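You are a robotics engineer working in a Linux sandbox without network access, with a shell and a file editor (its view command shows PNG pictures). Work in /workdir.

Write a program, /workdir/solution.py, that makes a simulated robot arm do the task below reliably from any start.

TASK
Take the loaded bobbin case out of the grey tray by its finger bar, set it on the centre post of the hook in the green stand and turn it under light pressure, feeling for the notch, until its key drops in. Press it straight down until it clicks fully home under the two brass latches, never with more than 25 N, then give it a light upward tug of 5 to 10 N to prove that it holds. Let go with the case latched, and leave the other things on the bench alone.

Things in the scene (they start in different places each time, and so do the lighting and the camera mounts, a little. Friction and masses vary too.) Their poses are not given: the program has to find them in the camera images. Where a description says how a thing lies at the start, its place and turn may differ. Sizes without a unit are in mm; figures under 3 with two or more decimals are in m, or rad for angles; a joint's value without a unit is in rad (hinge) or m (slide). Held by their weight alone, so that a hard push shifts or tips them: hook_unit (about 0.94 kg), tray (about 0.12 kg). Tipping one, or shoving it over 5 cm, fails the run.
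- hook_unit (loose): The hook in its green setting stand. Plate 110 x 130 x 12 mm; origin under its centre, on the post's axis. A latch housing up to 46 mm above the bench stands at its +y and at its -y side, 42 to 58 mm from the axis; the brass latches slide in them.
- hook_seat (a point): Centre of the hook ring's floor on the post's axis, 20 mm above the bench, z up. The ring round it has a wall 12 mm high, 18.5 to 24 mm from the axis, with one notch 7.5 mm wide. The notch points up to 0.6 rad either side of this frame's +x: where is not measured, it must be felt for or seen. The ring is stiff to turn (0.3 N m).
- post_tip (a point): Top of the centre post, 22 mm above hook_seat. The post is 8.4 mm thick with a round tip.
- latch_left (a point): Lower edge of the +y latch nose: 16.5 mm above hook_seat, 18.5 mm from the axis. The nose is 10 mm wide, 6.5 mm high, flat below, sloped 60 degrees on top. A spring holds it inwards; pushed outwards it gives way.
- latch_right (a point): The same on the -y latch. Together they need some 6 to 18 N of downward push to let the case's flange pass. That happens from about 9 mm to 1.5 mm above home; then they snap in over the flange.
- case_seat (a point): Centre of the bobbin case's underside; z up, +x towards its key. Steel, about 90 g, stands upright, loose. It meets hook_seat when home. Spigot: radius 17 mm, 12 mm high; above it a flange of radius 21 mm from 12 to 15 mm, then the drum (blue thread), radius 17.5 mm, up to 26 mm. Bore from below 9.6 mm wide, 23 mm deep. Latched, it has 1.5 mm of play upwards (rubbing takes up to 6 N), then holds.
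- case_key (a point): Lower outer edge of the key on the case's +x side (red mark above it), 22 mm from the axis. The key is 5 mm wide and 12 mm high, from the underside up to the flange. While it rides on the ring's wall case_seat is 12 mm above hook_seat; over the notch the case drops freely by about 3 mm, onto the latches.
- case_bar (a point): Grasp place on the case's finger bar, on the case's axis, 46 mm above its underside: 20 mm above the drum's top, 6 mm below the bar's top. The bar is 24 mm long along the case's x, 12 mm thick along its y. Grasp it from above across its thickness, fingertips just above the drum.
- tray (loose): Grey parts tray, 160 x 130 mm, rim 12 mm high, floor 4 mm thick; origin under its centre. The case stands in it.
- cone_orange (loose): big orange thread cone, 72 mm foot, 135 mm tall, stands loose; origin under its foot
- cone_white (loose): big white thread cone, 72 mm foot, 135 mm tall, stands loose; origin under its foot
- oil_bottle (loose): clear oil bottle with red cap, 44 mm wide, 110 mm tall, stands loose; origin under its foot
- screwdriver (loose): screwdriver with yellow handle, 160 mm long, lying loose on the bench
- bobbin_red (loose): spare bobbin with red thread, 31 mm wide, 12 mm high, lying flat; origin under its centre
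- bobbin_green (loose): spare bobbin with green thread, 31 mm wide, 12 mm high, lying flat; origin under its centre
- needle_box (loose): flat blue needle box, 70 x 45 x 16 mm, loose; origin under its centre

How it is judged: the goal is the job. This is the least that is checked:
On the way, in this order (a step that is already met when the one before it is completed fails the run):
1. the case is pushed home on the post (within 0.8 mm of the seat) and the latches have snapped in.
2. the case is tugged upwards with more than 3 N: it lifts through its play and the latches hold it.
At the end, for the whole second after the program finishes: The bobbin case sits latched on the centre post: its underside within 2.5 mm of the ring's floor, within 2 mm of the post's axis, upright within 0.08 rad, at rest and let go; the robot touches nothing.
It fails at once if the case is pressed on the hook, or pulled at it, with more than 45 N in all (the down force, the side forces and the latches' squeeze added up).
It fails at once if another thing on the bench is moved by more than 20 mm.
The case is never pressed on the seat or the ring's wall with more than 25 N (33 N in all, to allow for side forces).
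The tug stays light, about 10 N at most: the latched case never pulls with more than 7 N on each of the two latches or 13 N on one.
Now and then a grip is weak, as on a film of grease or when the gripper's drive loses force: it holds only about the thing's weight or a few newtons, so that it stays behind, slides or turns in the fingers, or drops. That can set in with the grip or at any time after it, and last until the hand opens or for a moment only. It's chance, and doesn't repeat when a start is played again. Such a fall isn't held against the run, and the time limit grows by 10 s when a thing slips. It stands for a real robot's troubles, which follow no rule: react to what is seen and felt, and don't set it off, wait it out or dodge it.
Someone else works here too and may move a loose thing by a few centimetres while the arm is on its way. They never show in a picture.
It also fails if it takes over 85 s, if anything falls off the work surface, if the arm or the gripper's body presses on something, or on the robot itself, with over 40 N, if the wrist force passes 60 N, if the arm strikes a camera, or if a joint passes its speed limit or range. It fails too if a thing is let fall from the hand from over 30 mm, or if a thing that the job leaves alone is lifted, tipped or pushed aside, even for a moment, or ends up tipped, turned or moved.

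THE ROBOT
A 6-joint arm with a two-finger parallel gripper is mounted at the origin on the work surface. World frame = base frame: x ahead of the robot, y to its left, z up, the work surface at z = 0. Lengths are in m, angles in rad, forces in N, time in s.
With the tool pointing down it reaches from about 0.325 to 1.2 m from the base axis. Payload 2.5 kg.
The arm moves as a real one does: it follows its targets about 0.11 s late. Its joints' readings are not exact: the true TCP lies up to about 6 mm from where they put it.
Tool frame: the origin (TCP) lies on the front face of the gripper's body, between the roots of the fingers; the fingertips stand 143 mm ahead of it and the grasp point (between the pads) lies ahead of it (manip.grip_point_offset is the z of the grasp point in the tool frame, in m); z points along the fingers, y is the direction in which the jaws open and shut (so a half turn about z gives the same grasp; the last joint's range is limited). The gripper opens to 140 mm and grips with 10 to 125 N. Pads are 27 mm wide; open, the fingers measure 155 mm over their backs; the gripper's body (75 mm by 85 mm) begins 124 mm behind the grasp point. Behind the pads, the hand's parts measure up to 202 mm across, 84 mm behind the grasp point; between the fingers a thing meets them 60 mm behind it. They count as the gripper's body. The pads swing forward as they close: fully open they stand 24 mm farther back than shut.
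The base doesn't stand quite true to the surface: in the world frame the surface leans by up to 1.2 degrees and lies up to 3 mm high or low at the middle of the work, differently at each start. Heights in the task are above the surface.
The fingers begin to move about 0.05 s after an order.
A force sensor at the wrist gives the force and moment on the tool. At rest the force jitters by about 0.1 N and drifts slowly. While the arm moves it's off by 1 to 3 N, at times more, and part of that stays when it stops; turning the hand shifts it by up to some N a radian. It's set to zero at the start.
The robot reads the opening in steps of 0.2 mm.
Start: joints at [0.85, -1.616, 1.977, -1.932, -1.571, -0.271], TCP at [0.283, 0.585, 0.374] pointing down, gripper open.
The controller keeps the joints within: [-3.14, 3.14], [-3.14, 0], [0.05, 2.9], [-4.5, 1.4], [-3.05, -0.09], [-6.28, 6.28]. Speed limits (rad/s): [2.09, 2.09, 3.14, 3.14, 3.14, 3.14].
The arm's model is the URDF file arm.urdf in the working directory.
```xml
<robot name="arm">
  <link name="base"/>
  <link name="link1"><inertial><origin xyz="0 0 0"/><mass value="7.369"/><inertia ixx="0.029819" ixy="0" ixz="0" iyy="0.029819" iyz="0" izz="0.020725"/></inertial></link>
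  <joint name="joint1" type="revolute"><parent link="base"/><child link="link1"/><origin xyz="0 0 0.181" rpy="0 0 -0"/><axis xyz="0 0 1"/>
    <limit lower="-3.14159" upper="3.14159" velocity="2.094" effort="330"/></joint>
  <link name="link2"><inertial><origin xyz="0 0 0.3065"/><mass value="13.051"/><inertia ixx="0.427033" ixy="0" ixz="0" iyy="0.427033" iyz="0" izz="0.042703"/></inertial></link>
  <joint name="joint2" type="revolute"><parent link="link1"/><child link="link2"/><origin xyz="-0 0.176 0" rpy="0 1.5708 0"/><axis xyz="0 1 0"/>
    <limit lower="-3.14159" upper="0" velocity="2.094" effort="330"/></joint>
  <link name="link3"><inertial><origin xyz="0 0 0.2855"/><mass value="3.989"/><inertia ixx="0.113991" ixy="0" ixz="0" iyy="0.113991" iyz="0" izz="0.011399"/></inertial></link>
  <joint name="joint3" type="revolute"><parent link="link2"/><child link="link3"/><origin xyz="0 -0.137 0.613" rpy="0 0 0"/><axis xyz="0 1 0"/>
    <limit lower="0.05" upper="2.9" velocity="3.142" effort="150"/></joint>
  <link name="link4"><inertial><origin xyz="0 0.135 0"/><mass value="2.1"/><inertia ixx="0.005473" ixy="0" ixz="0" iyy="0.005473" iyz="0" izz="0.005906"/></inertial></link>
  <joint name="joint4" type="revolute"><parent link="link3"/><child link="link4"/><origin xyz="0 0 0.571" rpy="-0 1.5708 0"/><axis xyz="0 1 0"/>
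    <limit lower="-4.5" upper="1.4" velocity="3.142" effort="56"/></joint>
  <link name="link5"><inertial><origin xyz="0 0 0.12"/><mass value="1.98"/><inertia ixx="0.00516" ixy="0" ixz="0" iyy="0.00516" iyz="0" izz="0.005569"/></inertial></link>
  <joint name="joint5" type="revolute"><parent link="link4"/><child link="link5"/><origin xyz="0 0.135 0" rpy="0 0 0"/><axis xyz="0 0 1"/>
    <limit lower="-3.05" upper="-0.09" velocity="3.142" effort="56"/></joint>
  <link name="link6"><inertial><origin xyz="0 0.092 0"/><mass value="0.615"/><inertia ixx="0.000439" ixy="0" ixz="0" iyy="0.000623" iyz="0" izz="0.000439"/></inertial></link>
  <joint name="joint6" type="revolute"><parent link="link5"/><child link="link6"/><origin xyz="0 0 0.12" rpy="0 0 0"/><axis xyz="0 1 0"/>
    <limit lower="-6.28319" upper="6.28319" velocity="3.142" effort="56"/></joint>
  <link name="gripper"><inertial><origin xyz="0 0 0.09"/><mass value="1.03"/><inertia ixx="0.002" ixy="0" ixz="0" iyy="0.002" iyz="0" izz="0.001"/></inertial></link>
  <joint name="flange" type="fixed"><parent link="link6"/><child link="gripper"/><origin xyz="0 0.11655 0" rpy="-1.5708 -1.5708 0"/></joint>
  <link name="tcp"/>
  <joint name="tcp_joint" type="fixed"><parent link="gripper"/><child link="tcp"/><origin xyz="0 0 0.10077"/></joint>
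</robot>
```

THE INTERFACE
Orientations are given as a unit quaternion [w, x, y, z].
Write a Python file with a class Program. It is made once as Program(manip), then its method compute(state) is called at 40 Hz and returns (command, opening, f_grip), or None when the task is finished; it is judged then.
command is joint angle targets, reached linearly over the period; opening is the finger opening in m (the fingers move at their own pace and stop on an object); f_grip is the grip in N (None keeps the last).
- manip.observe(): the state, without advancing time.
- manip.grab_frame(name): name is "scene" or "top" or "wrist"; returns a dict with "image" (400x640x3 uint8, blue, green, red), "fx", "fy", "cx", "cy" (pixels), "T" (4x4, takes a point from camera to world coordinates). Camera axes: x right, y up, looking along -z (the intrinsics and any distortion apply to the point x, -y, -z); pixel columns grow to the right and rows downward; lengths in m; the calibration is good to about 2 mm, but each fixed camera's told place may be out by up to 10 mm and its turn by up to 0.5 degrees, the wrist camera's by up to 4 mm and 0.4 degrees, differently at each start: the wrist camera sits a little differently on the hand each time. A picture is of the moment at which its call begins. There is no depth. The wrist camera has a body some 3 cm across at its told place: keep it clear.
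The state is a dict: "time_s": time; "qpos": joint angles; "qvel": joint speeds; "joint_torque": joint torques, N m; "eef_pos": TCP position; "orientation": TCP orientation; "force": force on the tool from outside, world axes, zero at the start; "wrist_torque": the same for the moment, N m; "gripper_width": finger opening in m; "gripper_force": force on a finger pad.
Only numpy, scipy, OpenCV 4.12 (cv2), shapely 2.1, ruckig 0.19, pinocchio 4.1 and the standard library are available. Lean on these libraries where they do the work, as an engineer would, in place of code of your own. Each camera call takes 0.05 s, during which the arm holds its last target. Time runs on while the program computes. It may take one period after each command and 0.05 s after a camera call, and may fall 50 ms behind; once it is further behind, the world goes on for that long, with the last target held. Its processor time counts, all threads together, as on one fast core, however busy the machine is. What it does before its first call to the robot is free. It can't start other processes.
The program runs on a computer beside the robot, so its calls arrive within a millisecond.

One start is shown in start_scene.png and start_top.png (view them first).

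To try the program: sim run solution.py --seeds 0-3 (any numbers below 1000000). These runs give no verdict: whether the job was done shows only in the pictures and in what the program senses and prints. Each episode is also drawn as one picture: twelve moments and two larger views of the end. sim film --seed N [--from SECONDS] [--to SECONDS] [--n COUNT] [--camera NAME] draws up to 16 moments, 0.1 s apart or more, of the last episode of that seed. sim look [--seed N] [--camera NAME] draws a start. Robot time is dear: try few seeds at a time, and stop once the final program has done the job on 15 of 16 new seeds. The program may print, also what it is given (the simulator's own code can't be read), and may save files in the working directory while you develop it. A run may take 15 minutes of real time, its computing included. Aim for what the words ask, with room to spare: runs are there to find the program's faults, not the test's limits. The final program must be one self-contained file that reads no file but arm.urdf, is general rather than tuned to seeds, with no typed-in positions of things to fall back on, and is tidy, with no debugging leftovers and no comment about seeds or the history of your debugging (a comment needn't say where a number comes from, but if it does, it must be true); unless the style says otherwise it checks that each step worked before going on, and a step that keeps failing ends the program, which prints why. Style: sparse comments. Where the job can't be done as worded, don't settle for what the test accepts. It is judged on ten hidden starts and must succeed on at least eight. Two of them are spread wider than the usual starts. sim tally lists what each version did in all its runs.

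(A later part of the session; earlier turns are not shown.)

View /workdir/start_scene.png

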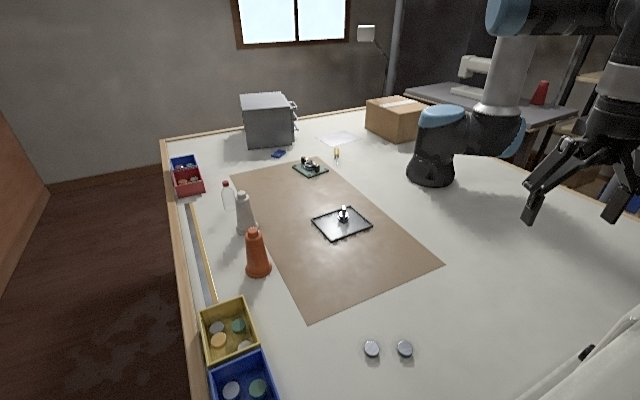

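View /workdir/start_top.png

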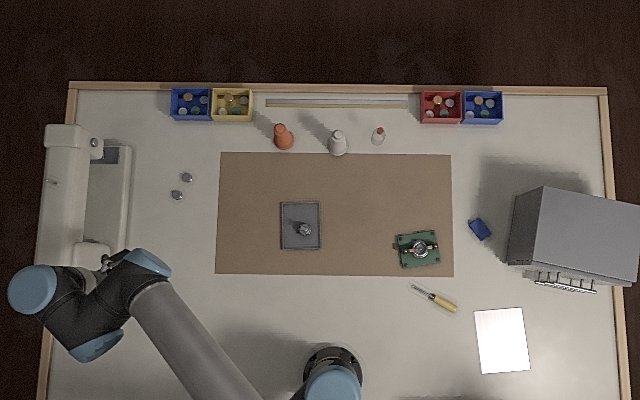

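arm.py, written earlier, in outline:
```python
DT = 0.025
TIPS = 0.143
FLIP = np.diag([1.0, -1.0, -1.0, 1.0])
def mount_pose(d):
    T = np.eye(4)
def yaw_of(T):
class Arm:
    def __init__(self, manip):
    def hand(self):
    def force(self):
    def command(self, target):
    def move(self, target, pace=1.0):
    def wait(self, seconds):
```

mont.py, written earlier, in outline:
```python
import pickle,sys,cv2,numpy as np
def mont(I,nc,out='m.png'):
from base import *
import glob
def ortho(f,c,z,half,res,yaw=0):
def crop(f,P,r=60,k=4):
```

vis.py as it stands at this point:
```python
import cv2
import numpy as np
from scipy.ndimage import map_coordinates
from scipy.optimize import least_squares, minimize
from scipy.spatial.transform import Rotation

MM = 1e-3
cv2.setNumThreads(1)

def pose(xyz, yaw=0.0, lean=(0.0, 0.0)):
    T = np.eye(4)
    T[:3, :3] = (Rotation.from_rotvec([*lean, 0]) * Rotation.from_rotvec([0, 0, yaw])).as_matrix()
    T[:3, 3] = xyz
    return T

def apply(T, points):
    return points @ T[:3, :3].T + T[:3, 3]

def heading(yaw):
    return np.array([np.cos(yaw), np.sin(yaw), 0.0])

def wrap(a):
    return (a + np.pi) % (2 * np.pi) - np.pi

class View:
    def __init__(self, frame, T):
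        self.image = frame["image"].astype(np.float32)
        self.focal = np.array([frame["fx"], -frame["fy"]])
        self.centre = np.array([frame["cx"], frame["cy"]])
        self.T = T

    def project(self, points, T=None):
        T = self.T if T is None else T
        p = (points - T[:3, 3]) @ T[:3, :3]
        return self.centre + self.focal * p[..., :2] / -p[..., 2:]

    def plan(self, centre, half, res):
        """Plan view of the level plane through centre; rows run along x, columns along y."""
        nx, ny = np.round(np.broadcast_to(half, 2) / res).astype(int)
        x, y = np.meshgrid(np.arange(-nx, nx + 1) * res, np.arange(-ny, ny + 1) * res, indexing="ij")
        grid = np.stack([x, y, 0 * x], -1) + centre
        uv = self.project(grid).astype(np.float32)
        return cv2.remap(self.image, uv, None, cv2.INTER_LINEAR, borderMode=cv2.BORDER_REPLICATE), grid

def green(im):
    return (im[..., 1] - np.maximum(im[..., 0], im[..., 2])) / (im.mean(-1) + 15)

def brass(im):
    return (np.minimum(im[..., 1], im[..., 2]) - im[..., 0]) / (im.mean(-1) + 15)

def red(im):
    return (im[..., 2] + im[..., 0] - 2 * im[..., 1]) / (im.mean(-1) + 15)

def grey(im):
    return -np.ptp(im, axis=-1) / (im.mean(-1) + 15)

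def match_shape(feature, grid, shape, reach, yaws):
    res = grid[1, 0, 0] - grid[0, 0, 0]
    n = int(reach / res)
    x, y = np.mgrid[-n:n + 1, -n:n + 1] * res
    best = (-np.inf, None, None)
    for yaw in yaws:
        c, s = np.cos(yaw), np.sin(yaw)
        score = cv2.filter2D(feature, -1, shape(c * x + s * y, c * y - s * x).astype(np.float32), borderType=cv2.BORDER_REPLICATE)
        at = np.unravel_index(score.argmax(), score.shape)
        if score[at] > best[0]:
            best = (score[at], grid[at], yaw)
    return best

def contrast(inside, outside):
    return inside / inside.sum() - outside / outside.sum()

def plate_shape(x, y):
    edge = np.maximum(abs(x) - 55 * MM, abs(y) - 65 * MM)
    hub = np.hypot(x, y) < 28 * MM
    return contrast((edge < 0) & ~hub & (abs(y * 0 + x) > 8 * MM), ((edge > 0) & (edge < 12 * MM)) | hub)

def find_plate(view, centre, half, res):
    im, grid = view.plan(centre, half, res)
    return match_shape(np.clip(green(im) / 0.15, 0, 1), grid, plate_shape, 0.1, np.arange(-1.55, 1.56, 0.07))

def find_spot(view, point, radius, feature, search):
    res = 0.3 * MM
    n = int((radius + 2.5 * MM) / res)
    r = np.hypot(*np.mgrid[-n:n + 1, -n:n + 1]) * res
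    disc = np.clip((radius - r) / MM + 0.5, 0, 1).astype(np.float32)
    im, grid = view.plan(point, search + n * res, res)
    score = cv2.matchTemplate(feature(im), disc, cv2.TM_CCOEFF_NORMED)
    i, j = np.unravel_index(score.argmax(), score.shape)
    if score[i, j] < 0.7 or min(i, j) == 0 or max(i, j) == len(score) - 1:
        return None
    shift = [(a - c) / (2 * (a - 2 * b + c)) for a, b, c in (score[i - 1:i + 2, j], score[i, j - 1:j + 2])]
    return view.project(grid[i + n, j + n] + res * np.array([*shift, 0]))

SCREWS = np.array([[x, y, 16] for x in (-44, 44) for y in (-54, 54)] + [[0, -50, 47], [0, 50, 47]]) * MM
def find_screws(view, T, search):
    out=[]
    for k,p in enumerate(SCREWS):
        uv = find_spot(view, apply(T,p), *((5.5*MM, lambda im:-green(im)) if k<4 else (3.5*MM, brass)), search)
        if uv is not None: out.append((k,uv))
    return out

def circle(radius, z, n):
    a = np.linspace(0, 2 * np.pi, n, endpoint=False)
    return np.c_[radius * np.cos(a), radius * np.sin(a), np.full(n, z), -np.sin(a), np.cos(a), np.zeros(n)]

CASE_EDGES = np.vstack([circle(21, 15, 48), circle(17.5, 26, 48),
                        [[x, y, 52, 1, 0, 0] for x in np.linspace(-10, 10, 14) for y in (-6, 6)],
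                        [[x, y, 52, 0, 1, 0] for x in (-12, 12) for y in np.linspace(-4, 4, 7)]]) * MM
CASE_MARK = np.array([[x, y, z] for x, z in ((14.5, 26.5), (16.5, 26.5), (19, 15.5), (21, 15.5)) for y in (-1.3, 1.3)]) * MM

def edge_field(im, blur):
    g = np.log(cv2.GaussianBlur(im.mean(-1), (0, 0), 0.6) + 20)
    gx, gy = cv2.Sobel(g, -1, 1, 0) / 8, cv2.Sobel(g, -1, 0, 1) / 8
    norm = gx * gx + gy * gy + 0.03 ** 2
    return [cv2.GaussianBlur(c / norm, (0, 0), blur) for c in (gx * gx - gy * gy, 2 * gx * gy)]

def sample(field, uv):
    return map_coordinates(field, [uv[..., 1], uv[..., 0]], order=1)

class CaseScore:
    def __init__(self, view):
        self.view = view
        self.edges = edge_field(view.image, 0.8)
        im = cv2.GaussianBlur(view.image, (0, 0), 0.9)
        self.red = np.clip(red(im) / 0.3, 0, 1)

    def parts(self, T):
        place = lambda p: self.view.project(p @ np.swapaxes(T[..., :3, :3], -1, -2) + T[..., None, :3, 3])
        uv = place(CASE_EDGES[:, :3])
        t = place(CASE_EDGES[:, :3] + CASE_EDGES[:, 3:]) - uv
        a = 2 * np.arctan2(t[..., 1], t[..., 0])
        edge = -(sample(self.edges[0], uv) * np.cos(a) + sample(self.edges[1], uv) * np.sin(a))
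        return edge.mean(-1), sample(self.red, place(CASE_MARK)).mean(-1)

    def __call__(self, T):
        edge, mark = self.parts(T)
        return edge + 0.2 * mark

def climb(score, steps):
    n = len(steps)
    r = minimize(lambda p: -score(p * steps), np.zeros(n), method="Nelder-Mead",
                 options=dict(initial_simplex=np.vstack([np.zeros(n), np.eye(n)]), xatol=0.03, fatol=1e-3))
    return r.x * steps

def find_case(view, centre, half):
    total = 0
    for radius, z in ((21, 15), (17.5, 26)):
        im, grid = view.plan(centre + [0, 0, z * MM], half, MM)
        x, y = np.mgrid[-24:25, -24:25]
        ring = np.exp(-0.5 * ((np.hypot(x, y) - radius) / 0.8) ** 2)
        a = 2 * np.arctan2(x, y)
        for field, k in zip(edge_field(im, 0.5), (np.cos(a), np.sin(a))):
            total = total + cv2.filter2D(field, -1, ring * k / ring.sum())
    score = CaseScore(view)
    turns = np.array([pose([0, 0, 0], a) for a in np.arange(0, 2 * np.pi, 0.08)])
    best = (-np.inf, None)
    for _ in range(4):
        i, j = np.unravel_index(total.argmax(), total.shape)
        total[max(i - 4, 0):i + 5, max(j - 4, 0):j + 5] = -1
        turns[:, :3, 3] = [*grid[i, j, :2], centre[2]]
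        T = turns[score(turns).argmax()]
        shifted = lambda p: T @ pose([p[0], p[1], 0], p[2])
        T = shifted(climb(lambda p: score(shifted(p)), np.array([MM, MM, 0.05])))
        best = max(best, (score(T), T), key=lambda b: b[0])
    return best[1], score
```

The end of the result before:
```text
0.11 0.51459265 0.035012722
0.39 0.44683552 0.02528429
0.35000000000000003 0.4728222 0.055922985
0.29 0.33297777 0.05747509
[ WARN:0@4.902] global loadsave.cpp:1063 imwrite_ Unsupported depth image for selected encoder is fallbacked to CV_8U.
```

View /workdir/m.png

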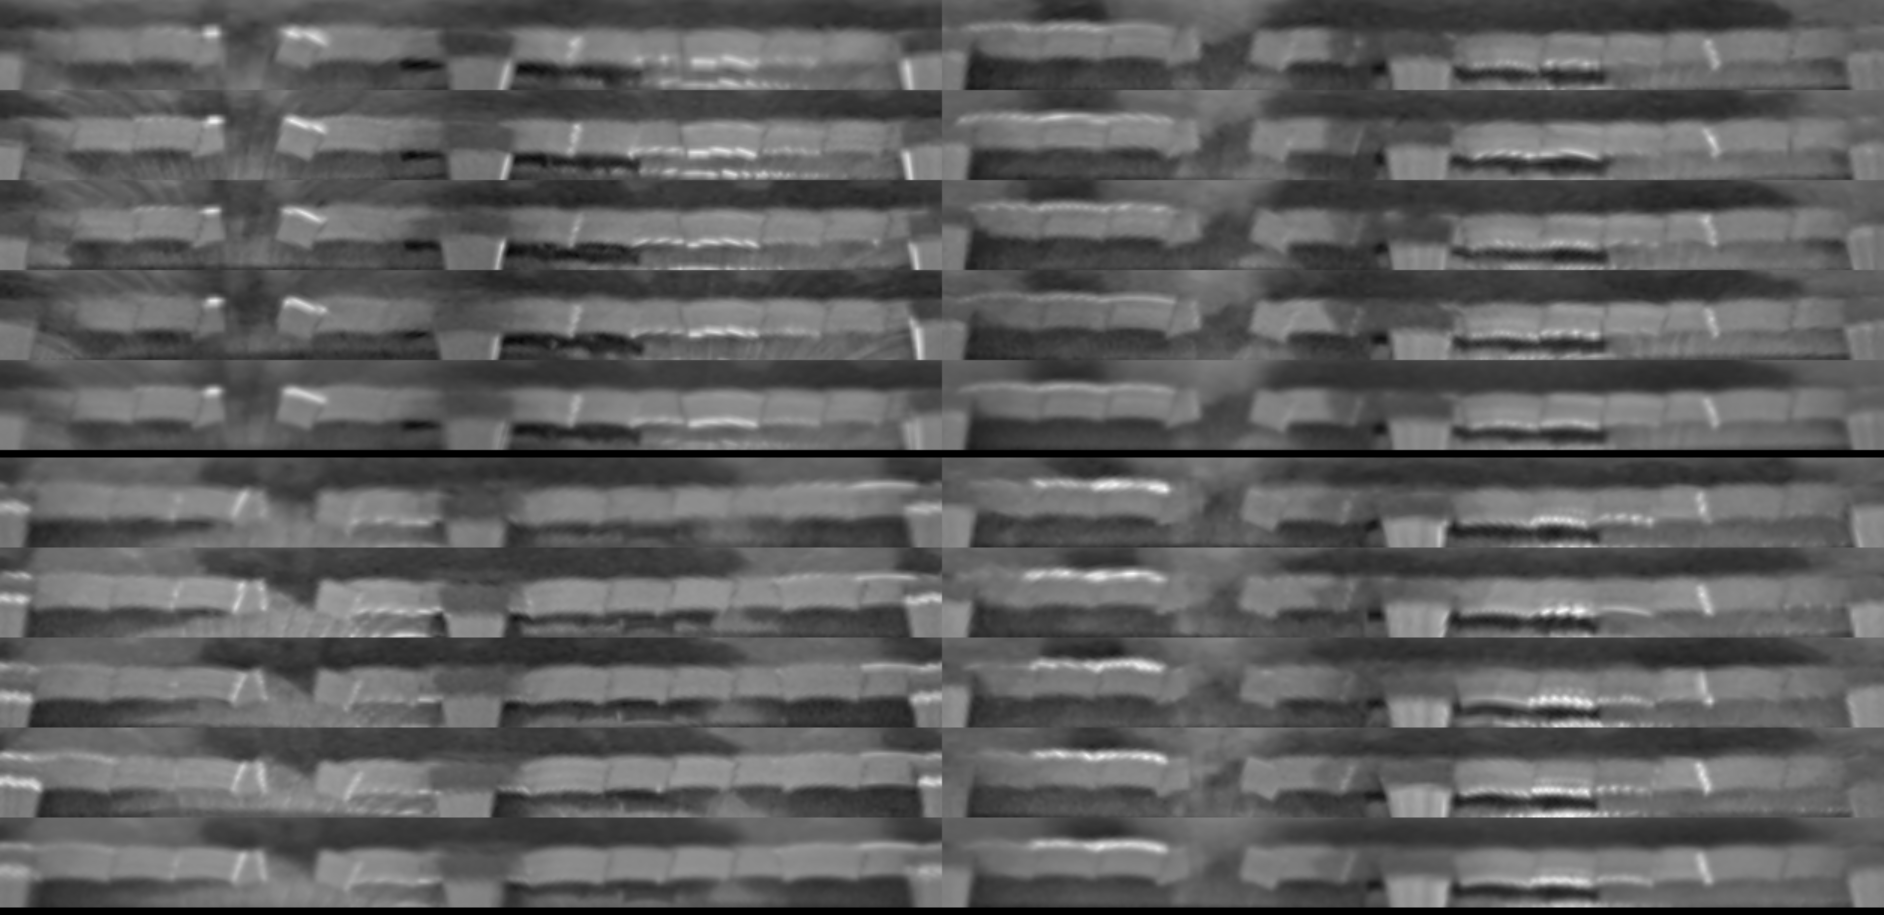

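```bash
cd /workdir; cat > solution.py <<'E'
"""Take the bobbin case from the tray, key it into the hook, latch it and prove that it holds."""
import cv2
import numpy as np
import pinocchio as pin
import ruckig
from scipy.ndimage import map_coordinates, uniform_filter1d
from scipy.optimize import least_squares, minimize
from scipy.spatial.transform import Rotation

cv2.setNumThreads(1)

MM = 1e-3
DT = 0.025
ATTEMPTS = 5

# The hand frame lies between the fingertips, z up, x towards the wrist camera.
TCP_TO_HAND = np.array([[1, 0, 0, 0], [0, -1, 0, 0], [0, 0, -1, 0.143], [0, 0, 0, 1]])
MIN_REACH = 0.34
SEARCH_CENTRE, SEARCH_HALF = np.array([0.56, 0.0, 0.01]), (0.36, 0.55)

# Heights above the bench.
TRAY_FLOOR, PLATE_TOP, SEAT = 4 * MM, 12 * MM, 20 * MM
LOW_CARRY, ABOVE_ALL = 60 * MM, 155 * MM
# Heights above the hook's seat.
WALL_TOP, POST_TIP = 12 * MM, 22 * MM
# Heights above the case's underside.
DRUM_TOP, TIPS_ON_BAR, ABOVE_BAR = 26 * MM, 27.3 * MM, 62 * MM

OPEN, BAR_HELD = 24 * MM, (6 * MM, 14 * MM)
GRIP, CASE_WEIGHT = 55.0, 0.88
LIGHT_PUSH, LATCH_PUSH, HOME_PUSH, TUG = 3.0, 21.0, 14.0, 7.0
NOTCH_RANGE, NOTCH_PLAY = 0.7, 0.06


class Failed(Exception):
    """A step did not work."""


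def pose(xyz, yaw=0.0, lean=(0.0, 0.0)):
    T = np.eye(4)
    T[:3, :3] = (Rotation.from_rotvec([*lean, 0]) * Rotation.from_rotvec([0, 0, yaw])).as_matrix()
    T[:3, 3] = xyz
    return T


def apply(T, points):
    return points @ np.swapaxes(T[..., :3, :3], -1, -2) + (T[:3, 3] if T.ndim == 2 else T[:, None, :3, 3])


def yaw_of(T):
    return np.arctan2(T[1, 0], T[0, 0])


def wrap(angle):
    return (angle + np.pi) % (2 * np.pi) - np.pi


# Vision

class View:
    """A picture and the camera pose it was taken from."""

    def __init__(self, frame, mount):
        self.image = frame["image"].astype(np.float32)
        self.focal = np.array([frame["fx"], -frame["fy"]])
        self.centre = np.array([frame["cx"], frame["cy"]])
        self.told = np.array(frame["T"])
        self.T = self.told @ mount

    def project(self, points):
        p = (points - self.T[:3, 3]) @ self.T[:3, :3]
        return self.centre + self.focal * p[..., :2] / -p[..., 2:]

    def plan(self, centre, half, res):
        """Plan view of the level plane through centre (rows along x) and the point under each pixel."""
        nx, ny = np.round(np.broadcast_to(half, 2) / res).astype(int)
        x, y = np.mgrid[-nx:nx + 1, -ny:ny + 1] * res
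        grid = np.stack([x, y, 0 * x], -1) + centre
        uv = self.project(grid).astype(np.float32)
        return cv2.remap(self.image, uv, None, cv2.INTER_LINEAR, borderMode=cv2.BORDER_REPLICATE), grid


def green(im):
    return (im[..., 1] - np.maximum(im[..., 0], im[..., 2])) / (im.mean(-1) + 15)


def yellow(im):
    return (np.minimum(im[..., 1], im[..., 2]) - im[..., 0]) / (im.mean(-1) + 15)


def red(im):
    return (im[..., 2] + im[..., 0] - 2 * im[..., 1]) / (im.mean(-1) + 15)


def saturation(im):
    return np.ptp(im, axis=-1) / (im.mean(-1) + 15)


def blur(im, sigma):
    return cv2.GaussianBlur(im, (0, 0), sigma)


def sample(field, uv):
    return map_coordinates(field, [uv[..., 1], uv[..., 0]], order=1)


def outside_plate(x, y):
    return np.maximum(abs(x) - 55 * MM, abs(y) - 65 * MM)


def outside_tray(x, y):
    return np.maximum(abs(x) - 80 * MM, abs(y) - 65 * MM)


def plate_regions(x, y):
    edge, hub = outside_plate(x, y), np.hypot(x, y) < 28 * MM
    return (edge < 0) & ~hub & (abs(x) > 8 * MM), (edge > 0) & (edge < 12 * MM) | hub


def tray_regions(x, y):
    edge = outside_tray(x, y)
    return edge < 0, (edge > 0) & (edge < 16 * MM)


def match_shape(feature, grid, regions):
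    """Best contrast of feature between a shape's two regions, and the shape's pose up to a half turn."""
    res = grid[1, 0, 0] - grid[0, 0, 0]
    n = int(0.125 / res)
    x, y = np.mgrid[-n:n + 1, -n:n + 1] * res
    best = (-np.inf, None)
    for yaw in np.arange(-np.pi / 2, np.pi / 2, 0.09):
        c, s = np.cos(yaw), np.sin(yaw)
        inside, outside = regions(c * x + s * y, c * y - s * x)
        kernel = inside / inside.sum() - outside / outside.sum()
        score = cv2.filter2D(feature, -1, kernel.astype(np.float32), borderType=cv2.BORDER_REPLICATE)
        at = np.unravel_index(score.argmax(), score.shape)
        if score[at] > best[0]:
            best = (score[at], pose(grid[at], yaw))
    return best


def find_plate(view, centre, half, res):
    im, grid = view.plan(centre, half, res)
    score, T = match_shape(np.clip(green(im) / 0.12, 0, 1), grid, plate_regions)
    if score < 0.25:
        raise Failed("the green stand is not in the picture")
    return T


def find_tray(view):
    im, grid = view.plan(SEARCH_CENTRE, SEARCH_HALF, 5 * MM)
    score, T = match_shape(np.clip(1 - saturation(blur(im, 1)) / 0.3, 0, 1), grid, tray_regions)
    if score < 0.2:
        raise Failed("the grey tray is not in the picture")
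    return T


def strip_is_bare(view, start, end, plate, tray):
    """Whether the bench has one colour all along the way, apart from the stand and the tray."""
    im, grid = view.plan(SEARCH_CENTRE, SEARCH_HALF, 4 * MM)
    way, offset = (end - start)[:2], (grid - start)[..., :2]
    along = np.clip(offset @ way / (way @ way + 1e-9), 0, 1)
    strip = np.linalg.norm(offset - along[..., None] * way, axis=-1) < 80 * MM
    strip &= (along > 0) & (along < 1)
    for T, outside in ((plate, outside_plate), (tray, outside_tray)):
        local = apply(np.linalg.inv(T), grid)
        strip &= outside(local[..., 0], local[..., 1]) > 12 * MM
    if not strip.any():
        return True
    im = blur(im, 1)[strip]
    colour = im / (im.mean(-1, keepdims=True) + 5)
    return np.sum(np.linalg.norm(colour - np.median(colour, 0), axis=-1) > 0.14) < 6


# The stand's four dark corner screws and the brass screws on its two latch housings.
SCREWS = MM * np.array([[x, y, 16] for x in (-44, 44) for y in (-54, 54)] + [[0, -50, 47], [0, 50, 47]])
SCREW_LOOKS = 4 * [(5.5 * MM, lambda im: -green(im))] + 2 * [(3.5 * MM, yellow)]


def find_spot(view, point, radius, feature):
    """Pixel of a round spot near point, or None."""
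    res = 0.3 * MM
    n = int((radius + 2.5 * MM) / res)
    disc = np.clip((radius - res * np.hypot(*np.mgrid[-n:n + 1, -n:n + 1])) / MM + 0.5, 0, 1)
    im, grid = view.plan(point, 8 * MM + n * res, res)
    score = cv2.matchTemplate(feature(im), disc.astype(np.float32), cv2.TM_CCOEFF_NORMED)
    i, j = np.unravel_index(score.argmax(), score.shape)
    if score[i, j] < 0.7 or min(i, j) == 0 or max(i, j) == len(score) - 1:
        return None
    shift = [(a - c) / (2 * (a - 2 * b + c)) for a, b, c in (score[i - 1:i + 2, j], score[i, j - 1:j + 2])]
    return view.project(grid[i + n, j + n] + res * np.array([*shift, 0]))


def find_screws(view, hook):
    spots = [(view, p, find_spot(view, apply(hook, p), *looks)) for p, looks in zip(SCREWS, SCREW_LOOKS)]
    return [spot for spot in spots if spot[2] is not None]


def screw_errors(spots, hook):
    return np.array([view.project(apply(hook, p)) - uv for view, p, uv in spots])


def fit_hook_and_mount(spots, guess):
    """The stand's pose, the bench's lean and the error of the wrist camera's mount, from several views."""
    def mount(p):
        return pose(p[6:9], p[9], p[10:12])

    def errors(p):
        M = mount(p)
        for view, _, _ in spots:
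            view.T = view.told @ M
        priors = np.r_[p[4:6] / 0.012, p[6:9] / 0.0025, p[9:12] / 0.004]
        return np.r_[screw_errors(spots, pose(p[:3], p[3], p[4:6])).ravel(), 0.25 * priors]

    start = np.r_[guess[:3, 3], yaw_of(guess), np.zeros(8)]
    p = least_squares(errors, start, x_scale=MM, loss="soft_l1", f_scale=0.3).x
    if np.percentile(abs(errors(p)), 90) > 1.2:
        raise Failed("the views of the stand disagree")
    return pose(p[:3], p[3], p[4:6]), p[4:6], mount(p)


def refit_hook(view, hook):
    """The stand's place and turn on the bench from one view, or None."""
    spots = find_screws(view, hook)
    if len(spots) < 3:
        return None

    def shifted(p):
        return hook @ pose([p[0], p[1], 0], p[2])

    fit = least_squares(lambda p: screw_errors(spots, shifted(p)).ravel(), np.zeros(3),
                        x_scale=MM, loss="soft_l1", f_scale=0.3)
    agreeing = np.linalg.norm(fit.fun.reshape(-1, 2), axis=1) < 1.5
    return shifted(fit.x) if agreeing.sum() >= 3 else None


def find_notch(views, hook):
    """Angle in the stand's frame of the darkest notch-wide gap in the top of the ring's wall."""
    angle = np.arange(-np.pi / 2, 3 * np.pi / 2, 0.01)
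    radius = np.linspace(19.5, 23, 8)[:, None] * MM
    wall = np.stack([radius * np.cos(angle), radius * np.sin(angle), 0 * radius * angle + SEAT + WALL_TOP], -1)
    wall = wall @ hook[:3, :3].T + hook[:3, 3]
    shade = np.mean([np.log(sample(v.image.mean(-1), v.project(wall)) + 10) for v in views], (0, 1))
    side = uniform_filter1d(shade, 14)
    depth = np.minimum(np.roll(side, 28), np.roll(side, -28)) - uniform_filter1d(shade, 28)
    return angle[np.argmax(np.where(abs(np.sin(angle)) < np.sin(NOTCH_RANGE), depth, -np.inf))]


def circle(radius, z):
    a = np.linspace(0, 2 * np.pi, 48, endpoint=False)
    return np.c_[radius * np.cos(a), radius * np.sin(a), z + 0 * a, -np.sin(a), np.cos(a), 0 * a]


# Points and tangents on the flange, the drum and the bar's top; then the red mark and the brass dot.
CASE_RIMS = ((21, 15), (17.5, 26))
CASE_EDGES = MM * np.vstack([*(circle(*rim) for rim in CASE_RIMS),
                             [[x, y, 52, 1, 0, 0] for x in np.linspace(-10, 10, 14) for y in (-5.4, 5.4)],
                             [[x, y, 52, 0, 1, 0] for x in (-11.6, 11.6) for y in np.linspace(-4, 4, 7)]])
CASE_MARK = MM * np.array([[x, y, z] for x, z in ((14.5, 26.5), (16.5, 26.5), (19, 15.5), (21, 15.5))
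                           for y in (-1.3, 1.3)])
CASE_DOT = MM * np.array([[-12, 9.5, 26.5]])


def edge_field(im, spread):
    """Edge strength, saturating at 1, times the cosine and sine of twice the gradient's angle."""
    g = np.log(blur(im.mean(-1), 0.6) + 20)
    gx, gy = cv2.Sobel(g, -1, 1, 0) / 8, cv2.Sobel(g, -1, 0, 1) / 8
    norm = gx * gx + gy * gy + 0.03 ** 2
    return blur((gx * gx - gy * gy) / norm, spread), blur(2 * gx * gy / norm, spread)


class CaseScore:
    """How well a view shows the case at a pose, or at each of a stack of poses."""

    def __init__(self, view):
        self.view = view
        self.edges = edge_field(view.image, 0.8)
        im = blur(view.image, 0.9)
        self.red = np.clip(red(im) / 0.3, 0, 1)
        self.dot = np.clip((yellow(im) - blur(yellow(im), 4)) / 0.15, 0, 1)

    def parts(self, T):
        def pixels(points):
            return self.view.project(apply(T, points))

        uv = pixels(CASE_EDGES[:, :3])
        tangent = pixels(CASE_EDGES[:, :3] + CASE_EDGES[:, 3:]) - uv
        a = 2 * np.arctan2(tangent[..., 1], tangent[..., 0])
        edge = -sample(self.edges[0], uv) * np.cos(a) - sample(self.edges[1], uv) * np.sin(a)
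        return edge.mean(-1), sample(self.red, pixels(CASE_MARK)).mean(-1), sample(self.dot, pixels(CASE_DOT)).mean(-1)

    def __call__(self, T):
        edge, mark, dot = self.parts(T)
        return edge + 0.2 * mark + 0.06 * dot


def refine_case(scores, case):
    """Best pose near case; its height is fitted only when there are several views."""
    steps = np.array([MM, MM, 2 * MM * (len(scores) > 1), 0.05])

    def shifted(p):
        return case @ pose(p[:3] * steps[:3], p[3] * steps[3])

    options = dict(initial_simplex=np.vstack([np.zeros(4), np.eye(4)]), xatol=0.04, fatol=1e-3)
    fit = minimize(lambda p: 1e-4 * p[2] ** 2 - sum(score(shifted(p)) for score in scores), np.zeros(4),
                   method="Nelder-Mead", options=options)
    return shifted(fit.x)


def find_case(score, centre, half, lean):
    """Pose of the case standing at the height of centre, or None."""
    x, y = np.mgrid[-24:25, -24:25]
    a = 2 * np.arctan2(x, y)
    roundness = 0
    for radius, z in CASE_RIMS:
        im, grid = score.view.plan(centre + [0, 0, z * MM], half, MM)
        ring = np.exp(-0.5 * ((np.hypot(x, y) - radius) / 0.8) ** 2)
        for field, kernel in zip(edge_field(im, 0.5), (np.cos(a), np.sin(a))):
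            roundness = roundness + cv2.filter2D(field, -1, ring * kernel / ring.sum())
    turns = np.array([pose(centre, yaw, lean) for yaw in np.arange(0, 2 * np.pi, 0.08)])
    candidates = []
    for _ in range(6):
        i, j = np.unravel_index(roundness.argmax(), roundness.shape)
        roundness[max(i - 4, 0):i + 5, max(j - 4, 0):j + 5] = -1
        turns[:, :2, 3] = grid[i, j, :2]
        candidates.append(turns[score(turns).argmax()].copy())
    case = max((refine_case([score], T) for T in sorted(candidates, key=score)[-2:]), key=score)
    return case if score.parts(case)[0] > 0.27 and score(case) > 0.36 else None


def mark_shift(view, case):
    """Pixel offset of the red mark from where it would be on a case at this pose, or None."""
    centre = view.project(apply(case, CASE_MARK)).mean(0)
    offsets = np.stack(np.mgrid[-10:11, -20:21], -1)
    redness = sample(red(blur(view.image, 0.7)), centre + offsets)
    weight = np.clip(redness / max(np.percentile(redness, 97), 0.15) - 0.4, 0, 0.3)
    return np.average(offsets.reshape(-1, 2), 0, weight.ravel()) if weight.sum() > 8 else None


# Motion

class Arm:
    """Drives the hand frame; a target is (x, y, z, yaw, lean about x, lean about y)."""

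    def __init__(self, state):
        self.model = pin.buildModelFromUrdf("arm.urdf")
        self.data = self.model.createData()
        self.tcp = self.model.getFrameId("tcp")
        self.state = state
        self.q = np.array(state["qpos"])
        self.target = np.r_[self.hand()[:3, 3], yaw_of(self.hand()), 0, 0]
        self.opening = state["gripper_width"]
        self.force_zero, self.twist_zero = np.zeros(3), 0.0

    def hand(self):
        pin.framesForwardKinematics(self.model, self.data, np.array(self.state["qpos"]))
        return self.data.oMf[self.tcp].homogeneous @ TCP_TO_HAND

    def height(self):
        return self.hand()[2, 3]

    def force(self):
        return self.state["force"] - self.force_zero

    def twist(self):
        return self.state["wrist_torque"][2] - self.twist_zero

    def holding(self):
        return BAR_HELD[0] < self.state["gripper_width"] < BAR_HELD[1]

    def command(self, target):
        self.target = np.array(target, float)
        goal = pin.SE3(pose(target[:3], target[3], target[4:]) @ TCP_TO_HAND)
        for _ in range(4):
            jacobian = pin.computeFrameJacobian(self.model, self.data, self.q, self.tcp)
            pin.framesForwardKinematics(self.model, self.data, self.q)
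            self.q = self.q + np.linalg.solve(jacobian, pin.log6(self.data.oMf[self.tcp].actInv(goal)).vector)

    def raised(self, distance):
        return self.target + np.r_[pose(0, 0, self.target[4:])[:3, 2] * distance, 0, 0, 0]

    def move(self, target, pace=1.0):
        plan = ruckig.InputParameter(6)
        plan.current_position, plan.target_position = list(self.target), list(target)
        plan.synchronization = ruckig.Synchronization.Phase
        plan.max_velocity = list(pace * np.array([0.45, 0.45, 0.3, 1.8, 0.2, 0.2]))
        plan.max_acceleration = list(pace * np.array([1.2, 1.2, 1.0, 5, 1, 1]))
        plan.max_jerk = list(pace * np.array([8, 8, 8, 30, 10, 10]))
        path = ruckig.Trajectory(6)
        ruckig.Ruckig(6).calculate(plan, path)
        for t in np.arange(DT, path.duration + DT, DT):
            self.command(np.array(path.at_time(min(t, path.duration))[0]))
            yield

    def wait(self, seconds):
        for _ in range(round(seconds / DT)):
            yield

    def tare(self):
        yield from self.wait(0.25)
        readings = []
        for _ in range(6):
            yield
            readings.append([*self.state["force"], self.state["wrist_torque"][2]])
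        mean = np.mean(readings, 0)
        self.force_zero, self.twist_zero = mean[:3], mean[3]

    def step(self, rise_rate, turn_rate=0.0):
        """One period along and about the hand's axis, giving way to side forces."""
        side = self.force()[:2]
        excess = side * max(0.0, 1 - 0.6 / (np.linalg.norm(side) + 1e-9))
        drift = np.clip(0.35 * MM * excess, -3 * MM, 3 * MM)
        self.command(self.raised(rise_rate * DT) + np.r_[drift, 0, turn_rate, 0, 0] * DT)

    def push(self, force, speed=3 * MM, turn_rate=0.0):
        """One period of regulating the downward force; a negative force pulls."""
        self.step(np.clip(0.2 * MM * (self.force()[2] - force), -speed, speed), turn_rate)

    def lower(self, depth, speed):
        """Go down until the hand rests lightly on something; returns its height there, or None."""
        floor = self.target[2] - depth
        heights, free = [], 99
        for _ in range(int((depth / speed + 4) / DT)):
            if self.force()[2] > 0.9:
                if free > 4:
                    self.command(self.raised(max(0.0, self.height() - 0.15 * MM - self.target[2])))
                free = 0
            else:
                free += 1
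            if free > 4:
                heights = []
                self.step(-speed)
            else:
                heights.append(self.height())
                self.push(LIGHT_PUSH)
            yield
            if len(heights) > 12 and np.ptp(heights[-10:]) < 0.06 * MM and self.force()[2] > 0.6 * LIGHT_PUSH:
                return heights[-1]
            if self.target[2] < floor:
                break
        return None


# The job

class Program:
    def __init__(self, manip):
        self.manip = manip
        self.arm = Arm(manip.observe())
        self.mount = np.eye(4)
        self.lean = np.zeros(2)
        self.top = self.plate = self.tray = None
        self.hook = self.notch = None
        self.case_place = None
        self.mark = None
        self.on_post = self.keyed = self.height_checked = False
        self.steps = self.run()

    def compute(self, state):
        self.arm.state = state
        try:
            next(self.steps)
        except StopIteration:
            return None
        return self.arm.q.copy(), self.arm.opening, GRIP

    def run(self):
        try:
            yield from self.retry(self.find_things)
            yield from self.retry(self.survey_hook)
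            yield from self.retry(self.fit_case, self.recover)
            print("Done: the case is latched and held the tug.")
        except Failed as failure:
            print(f"Giving up: {failure}.")

    def retry(self, step, recover=None):
        for attempt in range(1, ATTEMPTS + 1):
            try:
                return (yield from step())
            except Failed as failure:
                print(f"{self.arm.state['time_s']:.1f} s, attempt {attempt}: {failure}")
                if recover:
                    yield from recover()
                if attempt == ATTEMPTS:
                    raise

    def fit_case(self):
        if self.on_post:
            yield from self.grasp(margin=5 * MM)
        else:
            yield from self.pick_up()
        if not self.on_post:
            yield from self.carry_to_hook()
            yield from self.set_on_post()
        if not self.keyed:
            yield from self.feel_for_notch()
        yield from self.press_home()
        yield from self.tug()
        yield from self.release()
        yield from self.arm.move(self.arm.raised(80 * MM))

    def recover(self):
        """Leave the case standing, on the post or where it was picked up, and the hand open."""
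        arm = self.arm
        if self.on_post and arm.holding():
            yield from self.release()
            yield from arm.move(arm.raised(4 * MM))
            return
        self.on_post = self.keyed = False
        if self.mark is not None and arm.holding():
            yield from self.carry(self.case_place, arm.target[3])
            if arm.holding():
                yield from arm.move(self.over(self.case_place, TIPS_ON_BAR + 28 * MM), 0.6)
                yield from arm.tare()
                yield from arm.lower(32 * MM, 8 * MM)
        self.mark = None
        yield from self.release()

    # Geometry

    def over(self, point, height, yaw=None):
        """Target for the fingertips at a height above point, square to the bench."""
        up = pose(0, 0, self.lean)[:3, 2]
        return np.r_[point + height * up, self.arm.target[3] if yaw is None else yaw, self.lean]

    def on_bench(self, point):
        local = apply(np.linalg.inv(self.hook), point)
        return apply(self.hook, local * [1, 1, 0])

    def above_seat(self):
        """Height of the held case's underside above the hook's seat."""
        return self.arm.height() - TIPS_ON_BAR - self.hook[2, 3] - SEAT

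    def near_yaw(self, yaw):
        """The equivalent of yaw that is nearest to the hand's and does not wind up the wrist."""
        near = self.arm.target[3] + wrap(yaw - self.arm.target[3])
        return near if abs(near) < 4.2 else wrap(near)

    # Looking

    def look(self):
        yield from self.arm.wait(0.25)
        return View(self.manip.grab_frame("wrist"), self.mount)

    def look_down_on(self, point, yaw, standoff=65 * MM):
        """Picture from straight above point, with the fingertips higher than everything on the bench."""
        arm = self.arm
        target = self.over(point - standoff * np.array([np.cos(yaw), np.sin(yaw), 0]), ABOVE_ALL, yaw)
        target[:2] *= max(1.0, MIN_REACH / np.linalg.norm(target[:2]))
        if arm.target[2] < target[2] - 15 * MM:
            yield from arm.move(arm.raised(target[2] - arm.target[2]))
        yield from arm.move(target)
        return (yield from self.look())

    def find_things(self):
        yield
        self.top = View(self.manip.grab_frame("top"), np.eye(4))
        self.plate = find_plate(self.top, SEARCH_CENTRE, SEARCH_HALF, 5 * MM)
        self.tray = find_tray(self.top)
        self.hook = pose(self.plate[:3, 3] * [1, 1, 0])
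        self.arm.opening = OPEN

    def spot_stand(self, view):
        plate = find_plate(view, apply(self.hook, np.array([0, 0, PLATE_TOP])), 0.14, 2.5 * MM)
        yaw = yaw_of(self.hook) + wrap(2 * (yaw_of(plate) - yaw_of(self.hook))) / 2
        return pose(self.on_bench(plate[:3, 3]), yaw, self.lean)

    def survey_hook(self):
        """Turning the camera round the stand separates the stand's pose from the error of the camera's mount."""
        outward = np.arctan2(self.hook[1, 3], self.hook[0, 3])
        views, spots = [], []
        for turn in (1.2, -1.2, 0.0):
            views.append((yield from self.look_down_on(self.hook[:3, 3], outward + turn)))
            self.hook = self.spot_stand(views[-1])
            spots += find_screws(views[-1], self.hook)
        yield from self.arm.move(self.over(self.hook[:3, 3], ABOVE_ALL, yaw_of(self.hook)))
        yield from self.arm.move(self.over(self.hook[:3, 3], LOW_CARRY + TIPS_ON_BAR))
        spots += find_screws((yield from self.look()), self.hook)
        if len(spots) < 14:
            raise Failed("too few of the stand's screws can be seen")
        self.hook, self.lean, self.mount = fit_hook_and_mount(spots, self.hook)
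        self.notch = find_notch(views, self.hook)
        self.case_place = self.on_bench(self.tray[:3, 3])

    def support(self, point):
        """The point's place on whatever a case would stand on there."""
        x, y, _ = apply(np.linalg.inv(self.hook), point)
        height = SEAT + WALL_TOP if np.hypot(x, y) < 30 * MM else PLATE_TOP if outside_plate(x, y) < 0 else TRAY_FLOOR
        return apply(self.hook, np.array([x, y, height]))

    def search_case(self):
        for place, turn in ((self.case_place, 0.0), (self.case_place, 1.6), (self.tray[:3, 3], -1.6)):
            yaw = np.arctan2(place[1], place[0]) + turn
            view = yield from self.look_down_on(self.on_bench(place), yaw, 80 * MM)
            case = find_case(CaseScore(view), self.support(place), 0.12, self.lean)
            if case is not None:
                return case
        raise Failed("no upright case can be seen")

    def locate_case(self):
        """Ends with the open fingers just above the bar."""
        case = yield from self.search_case()
        for _ in range(3):
            self.case_place = case[:3, 3]
            yaw = self.near_yaw(yaw_of(case))
            far = CaseScore((yield from self.look_down_on(self.on_bench(self.case_place), yaw)))
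            case = find_case(far, self.support(self.case_place), 0.06, self.lean)
            if case is None:
                raise Failed("the case is no longer where it was seen")
            if abs(wrap(yaw_of(case) - yaw)) < 0.3 and np.linalg.norm((case[:3, 3] - self.case_place)[:2]) < 15 * MM:
                break
        else:
            raise Failed("the case's key cannot be made out")
        yield from self.arm.move(self.over(self.on_bench(case[:3, 3]), ABOVE_ALL, self.near_yaw(yaw_of(case))))
        yield from self.arm.move(self.over(case[:3, 3], ABOVE_BAR + 5 * MM))
        near = CaseScore((yield from self.look()))
        guesses = [refine_case([near, far], case @ pose([0, 0, dz * MM])) for dz in (-4, 4)]
        case = max(guesses, key=lambda T: near(T) + far(T))
        edge, mark, _ = near.parts(case)
        if edge < 0.22 or mark < 0.3:
            raise Failed("the case is not under the hand")
        return case

    def locate_hook(self):
        view = yield from self.look()
        hook = refit_hook(view, self.hook)
        if hook is None:
            hook = refit_hook(view, self.spot_stand(view))
        if hook is None:
            raise Failed("the stand cannot be made out under the case")
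        self.hook = hook
        return view

    def check_hold(self, view):
        if not self.arm.holding():
            raise Failed("the case is not in the hand")
        shift = mark_shift(view, self.arm.hand() @ pose([0, 0, -TIPS_ON_BAR]))
        if self.mark is None:
            self.mark = np.zeros(2) if shift is None or np.linalg.norm(shift) > 4 else shift
        if shift is None or np.linalg.norm(shift - self.mark) > 2:
            raise Failed("the case does not sit true in the fingers")

    # Handling

    def grasp(self, margin):
        """Feel for the drum with the open fingertips, then close on the bar just above it."""
        arm = self.arm
        yield from arm.tare()
        drum = yield from arm.lower(2 * margin + 12 * MM, 4 * MM)
        if drum is None:
            raise Failed("the fingertips did not meet the drum")
        yield from arm.move(arm.raised(drum + TIPS_ON_BAR - DRUM_TOP - arm.target[2]))
        for opening in np.r_[np.linspace(OPEN, 6 * MM, 24), np.zeros(12)]:
            arm.opening = opening
            arm.push(0.0)
            yield
        if not arm.holding():
            raise Failed("the fingers did not close on the bar")
        arm.force_zero[2] -= CASE_WEIGHT
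        return drum

    def release(self):
        arm = self.arm
        for opening in np.linspace(arm.state["gripper_width"], OPEN, 14):
            arm.opening = opening
            yield
        yield from arm.wait(0.2)

    def pick_up(self):
        arm = self.arm
        case = yield from self.locate_case()
        self.case_place = case[:3, 3].copy()
        yield from arm.move(self.over(self.case_place, ABOVE_BAR, self.near_yaw(yaw_of(case))))
        yield from arm.move(self.over(self.case_place, DRUM_TOP + 7 * MM), 0.5)
        error = (yield from self.grasp(margin=1 * MM)) - DRUM_TOP - self.case_place[2]
        self.case_place[2] += error
        if not self.height_checked:
            # The touch shows how far along the hand's axis the camera is mounted, which no picture does.
            self.mount[:3, 3] += error * np.array(self.manip.grab_frame("wrist")["T"])[2, :3]
            self.hook[2, 3] += error
            self.height_checked = True
        self.on_post = np.linalg.norm((self.case_place - self.hook[:3, 3])[:2]) < 3 * MM and self.above_seat() < 16 * MM
        if not self.on_post:
            self.check_hold((yield from self.look()))

    def carry(self, point, yaw):
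        """Bring the case over point: low where the way is bare, so that a fall is short."""
        arm = self.arm
        start = self.on_bench(arm.target[:3])
        point = self.on_bench(point)
        height = LOW_CARRY if strip_is_bare(self.top, start, point, self.plate, self.tray) else ABOVE_ALL
        legs = [self.over(start, height + TIPS_ON_BAR), self.over(point, height + TIPS_ON_BAR, yaw),
                self.over(point, LOW_CARRY + TIPS_ON_BAR, yaw)]
        lost = False
        for leg in legs:
            for _ in arm.move(leg, 0.7):
                yield
                if not lost and not arm.holding():
                    lost, self.case_place = True, self.support(arm.hand()[:3, 3])
            if lost:
                break

    def carry_to_hook(self):
        arm = self.arm
        # The key goes down beside the notch, on the side away from the nearer latch.
        beside = self.notch - np.copysign(0.25, np.tan(self.notch))
        yield from self.carry(self.hook[:3, 3], wrap(yaw_of(self.hook) + beside))
        for _ in range(3):
            if not arm.holding():
                raise Failed("the case fell out of the hand")
            self.check_hold((yield from self.locate_hook()))
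            target = self.over(self.hook[:3, 3], LOW_CARRY + TIPS_ON_BAR, self.near_yaw(yaw_of(self.hook) + beside))
            off = np.linalg.norm((target - arm.target)[:2])
            yield from arm.move(target, 0.7)
            if off < 2 * MM:
                return
        raise Failed("the stand does not stay put")

    def set_on_post(self):
        arm = self.arm
        yield from arm.move(self.over(self.hook[:3, 3], SEAT + POST_TIP + 5 * MM + TIPS_ON_BAR), 0.5)
        yield from arm.tare()
        rest = yield from arm.lower(POST_TIP + 5 * MM - 4 * MM, 5 * MM)
        if not arm.holding():
            self.case_place = self.hook[:3, 3].copy()
            raise Failed("the case fell out of the hand over the post")
        if self.above_seat() > 18 * MM:
            raise Failed("the post did not enter the bore")
        self.on_post = True
        self.case_place = self.hook[:3, 3].copy()
        if rest is None:
            raise Failed("the case did not come to rest on the ring")

    def feel_for_notch(self):
        """Turn under light pressure until the support under the key gives way."""
        arm = self.arm
        wall = yield from arm.lower(4 * MM, 2 * MM)
        if wall is None:
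            raise Failed("the case does not rest on the ring")
        notch = self.near_yaw(yaw_of(self.hook) + self.notch)
        middle = notch - np.arctan(np.tan(self.notch))
        first = np.sign(notch - arm.target[3]) or 1.0
        for way in (first, -first):
            unloaded = jammed = 0
            while way * (arm.target[3] - middle) < NOTCH_RANGE:
                arm.push(LIGHT_PUSH, turn_rate=0.2 * way)
                yield
                unloaded = unloaded + 1 if arm.force()[2] < 0.35 * LIGHT_PUSH else 0
                jammed = jammed + 1 if -way * arm.twist() > 0.12 else 0
                if jammed > 1:
                    yield from arm.move(arm.target - [0, 0, 0, way * (NOTCH_PLAY + 0.03), 0, 0])
                    self.keyed = True
                    return
                if unloaded > 1:
                    yield from arm.move(arm.target + [0, 0, 0, way * 0.02, 0, 0])
                    rest = yield from arm.lower(7 * MM, 3 * MM)
                    if rest is None:
                        raise Failed("the case slides in the fingers")
                    if wall - rest > 1.8 * MM:
                        self.hook[2, 3] = wall - TIPS_ON_BAR - WALL_TOP - SEAT
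                        self.keyed = True
                        return
                    wall, unloaded = rest, 0
        raise Failed("the key did not drop into the notch")

    def press_home(self):
        arm = self.arm
        heights = []
        for _ in range(int(9 / DT)):
            force = LATCH_PUSH if self.above_seat() > 1.5 * MM else HOME_PUSH
            arm.push(force)
            yield
            heights.append(arm.height())
            if len(heights) > 12 and np.ptp(heights[-12:]) < 0.05 * MM and arm.force()[2] > force - 1.5:
                break
        if self.above_seat() > 1.5 * MM:
            self.keyed = self.above_seat() < 8 * MM
            yield from self.ease()
            raise Failed(f"the case stopped {self.above_seat() / MM:.1f} mm short of home")

    def ease(self):
        """Take the load off the case."""
        for _ in range(int(2 / DT)):
            if abs(self.arm.force()[2]) < 1:
                break
            self.arm.push(0.0)
            yield

    def tug(self):
        arm = self.arm
        yield from self.ease()
        home = arm.height()
        held = 0
        for _ in range(int(6 / DT)):
            arm.push(-TUG)
            yield
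            rise = arm.height() - home
            held = held + 1 if -arm.force()[2] > TUG - 0.7 and rise > 0.9 * MM else 0
            if held > 14 or rise > 3.5 * MM:
                break
        yield from self.ease()
        if held <= 14:
            raise Failed("the tug was not held: the fingers slid or the latches are not in")
E
cat > dev_tail.py <<'E'

import pickle as _pk, time as _tm
_P=Program
_fh=fit_hook_and_mount
def fit_hook_and_mount(spots,guess):
    r=_fh(spots,guess); e=screw_errors(spots,r[0]); print('survey n',len(spots),'rms %.2f'%np.sqrt((e**2).mean()),'hook',np.round(r[0][:3,3]*1e3,1),'yaw %.2f'%yaw_of(r[0]),'lean',np.round(r[1],4)); return r
_ms=mark_shift
def mark_shift(v,c):
    r=_ms(v,c); print('mark',None if r is None else np.round(r,2)); return r
_sb=strip_is_bare
def strip_is_bare(*a):
    r=_sb(*a); print('bare',r); return r
_fc=find_case
def find_case(s,*a):
    r=_fc(s,*a); print('case',None if r is None else (np.round(r[:3,3]*1e3,1),round(yaw_of(r),2),np.round(s.parts(r),2))); return r
class _M:
    def __init__(s,m,p): s.m=m; s.p=p
    def observe(s): return s.m.observe()
    def grab_frame(s,n):
        f=s.m.grab_frame(n); g=dict(f); g.update(hand=s.p.arm.hand(),M=s.p.mount.copy(),tag=s.p.tag(),t=s.p.arm.state['time_s']); s.p.frames.append(g); return f
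class Program(_P):
    def __init__(s,m):
        s.frames=[];s.log=[];s.stack=['']; super().__init__(_M(m,s)); s.id='%d'%(_tm.time()*1000%1e9); print('id',s.id)
        for n in 'survey_hook locate_case grasp carry_to_hook set_on_post feel_for_notch press_home tug release recover'.split(): s.wrapm(n)
    def tag(s): return s.stack[-1]
    def wrapm(s,n):
        f=getattr(s,n)
        def g(*a,**k):
            s.stack.append(n); i=len(s.log); h0=s.hook.copy()
            try:
                r=yield from f(*a,**k)
            finally:
                s.stack.pop()
                if n in('grasp','set_on_post','feel_for_notch','press_home','tug','carry_to_hook') and len(s.log)>i:
                    F=np.array([l[4] for l in s.log[i:]]); L=np.linalg.inv(s.hook)@s.arm.hand()
                    print('%5.1f %-14s Fz %.1f..%.1f side %.1f h %.2f'%(s.arm.state['time_s'],n,F[:,2].min(),F[:,2].max(),np.hypot(F[:,0],F[:,1]).max(),s.above_seat()*1e3),
                      ('dz %.2f'%((r-DRUM_TOP-s.case_place[2])*1e3) if n=='grasp' and 'r' in locals() else 'xy %s key-notch %.3f dhook %s'%(np.round(L[:2,3]*1e3,2),wrap(yaw_of(L)-s.notch),np.round((s.hook-h0)[:3,3]*1e3,2))))
            return r
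        setattr(s,n,g)
    def compute(s,st):
        r=super().compute(st)
        s.log.append((s.tag(),st,s.arm.target.copy(),s.arm.hand(),s.arm.force(),s.arm.twist(),s.above_seat() if s.hook is not None else 0))
        if r is None or abs(st['time_s']-84)<.02: _pk.dump((s.log,s.frames),open('d/r_%s.pkl'%s.id,'wb'))
        return r
E
cat > go.sh <<'E'
cat solution.py dev_tail.py > dev.py; sim run dev.py --seeds $1
E
cat > pl.py <<'E'
from mont import *
log,F=pickle.load(open('d/r_%s.pkl'%sys.argv[1],'rb'))
t0=float(sys.argv[2]) if len(sys.argv)>2 else [l[1]['time_s'] for l in log if l[0]=='set_on_post'][0]
t1=float(sys.argv[3]) if len(sys.argv)>3 else 99
log=[l for l in log if t0<=l[1]['time_s']<=t1]
t=np.array([l[1]['time_s'] for l in log])
plot(t,[('F',[l[4] for l in log]),('h',[min(l[6]*1e3,28) for l in log]),('twist',[l[5] for l in log]),('yaw',[l[2][3] for l in log]),('xy',[(l[2][:2]-log[-1][2][:2]).clip(-.004,.004)*1e3 for l in log]),('w,gf',[(l[1]['gripper_width']*1e3,l[1]['gripper_force']) for l in log])],tags=[l[0] for l in log])
mont([f['image'] for f in F],4)
E
sh go.sh 14,16
```

```text
seed 14: ran (76.93 s, 0.05 s of it while the program computed)
  peaks (forces smoothed over 0.04 s; joint_speed as a share of its limit): {'wrist_N': 12.51, 'joint_speed': 0.66}
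  printed:
    id 217039057
    survey n 23 rms 0.24 hook [434.  154.3  -0.8] yaw 0.30 lean [-0.0033 -0.0024]
    case (array([ 656.6, -136.8,    4.8]), np.float64(-2.12), array([0.5 , 0.66, 0.56]))
    case (array([ 656.5, -136.1,    4.7]), np.float64(-2.12), array([0.49, 0.73, 0.53]))
     17.0 grasp          Fz -0.8..3.8 side 0.8 h -11.01 dz 2.11
    mark [0.35 4.21]
    17.3 s, attempt 1: the case does not sit true in the fingers
    bare True
    case (array([ 655.8, -136.3,    6.8]), np.float64(-2.09), array([0.5 , 0.73, 0.59]))
    case (array([ 655.7, -135.6,    6.8]), np.float64(-2.09), array([0.49, 0.75, 0.55]))
     34.7 grasp          Fz -0.7..3.9 side 1.1 h -13.13 dz -1.37
    mark [0.32 4.16]
    35.0 s, attempt 2: the case does not sit true in the fingers
    bare True
    case (array([ 654.9, -136. ,    6.8]), np.float64(-2.06), array([0.49, 0.74, 0.58]))
    case (array([ 654.6, -135.3,    6.8]), np.float64(-2.06), array([0.48, 0.75, 0.52]))
     52.3 grasp          Fz -0.7..3.9 side 1.4 h -13.16 dz -1.06
    mark [0.16 3.33]
    bare False
    mark [0.19 3.32]
     57.5 carry_to_hook  Fz -3.6..2.0 side 3.5 h 39.94 xy [-0.18  0.06] key-notch -0.250 dhook [ 0.15 -0.01  0.  ]
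     62.1 set_on_post    Fz -0.5..4.7 side 3.0 h 10.94 xy [-0.47  0.07] key-notch -0.250 dhook [0. 0. 0.]
     65.3 feel_for_notch Fz -0.6..2.6 side 1.4 h 7.96 xy [-0.56  0.27] key-notch -0.100 dhook [ 0.    0.   -1.06]
     69.2 press_home     Fz -7.1..12.4 side 5.9 h -0.05 xy [-0.82  0.59] key-notch -0.100 dhook [0. 0. 0.]
     74.3 tug            Fz -7.0..12.6 side 2.2 h 1.35 xy [-1.67  0.86] key-notch -0.100 dhook [0. 0. 0.]
    Done: the case is latched and held the tug.
seed 16: ran (43.2 s)
  peaks (forces smoothed over 0.04 s; joint_speed as a share of its limit): {'wrist_N': 11.21, 'joint_speed': 0.66}; upsets: ['hook_unit was moved 20 mm at 1.0 s']
  printed:
    id 217039057
    survey n 22 rms 0.28 hook [565.3 206.5   4.3] yaw -0.11 lean [-0.0007  0.0102]
    case (array([440.4, -82.1,  10.1]), np.float64(2.97), array([0.53, 0.75, 0.59]))
    case (array([440.9, -82. ,   9.8]), np.float64(2.97), array([0.46, 0.84, 0.51]))
     18.8 grasp          Fz -0.6..4.6 side 1.4 h -14.27 dz -1.62
    mark [-0.26  2.85]
    bare True
    mark [-0.04  1.94]
     23.4 carry_to_hook  Fz -2.4..2.1 side 3.9 h 39.91 xy [-0.32 -0.17] key-notch -0.250 dhook [ 0.33  0.17 -0.  ]
     27.5 set_on_post    Fz -0.7..3.7 side 2.3 h 12.66 xy [-0.12  0.02] key-notch -0.250 dhook [0. 0. 0.]
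     31.6 feel_for_notch Fz -0.3..3.0 side 1.5 h 7.67 xy [-0.19  0.27] key-notch -0.075 dhook [0.   0.   0.67]
     35.2 press_home     Fz -4.0..12.2 side 4.4 h -0.18 xy [-0.51  0.34] key-notch -0.075 dhook [0. 0. 0.]
     40.6 tug            Fz -6.9..12.5 side 2.2 h 1.19 xy [-1.38  0.21] key-notch -0.075 dhook [0. 0. 0.]
    Done: the case is latched and held the tug.
seed 14 drawn, picture: /workdir/pics/film_8_14.png
seed 16 drawn, picture: /workdir/pics/film_8_16.png
2 run
```

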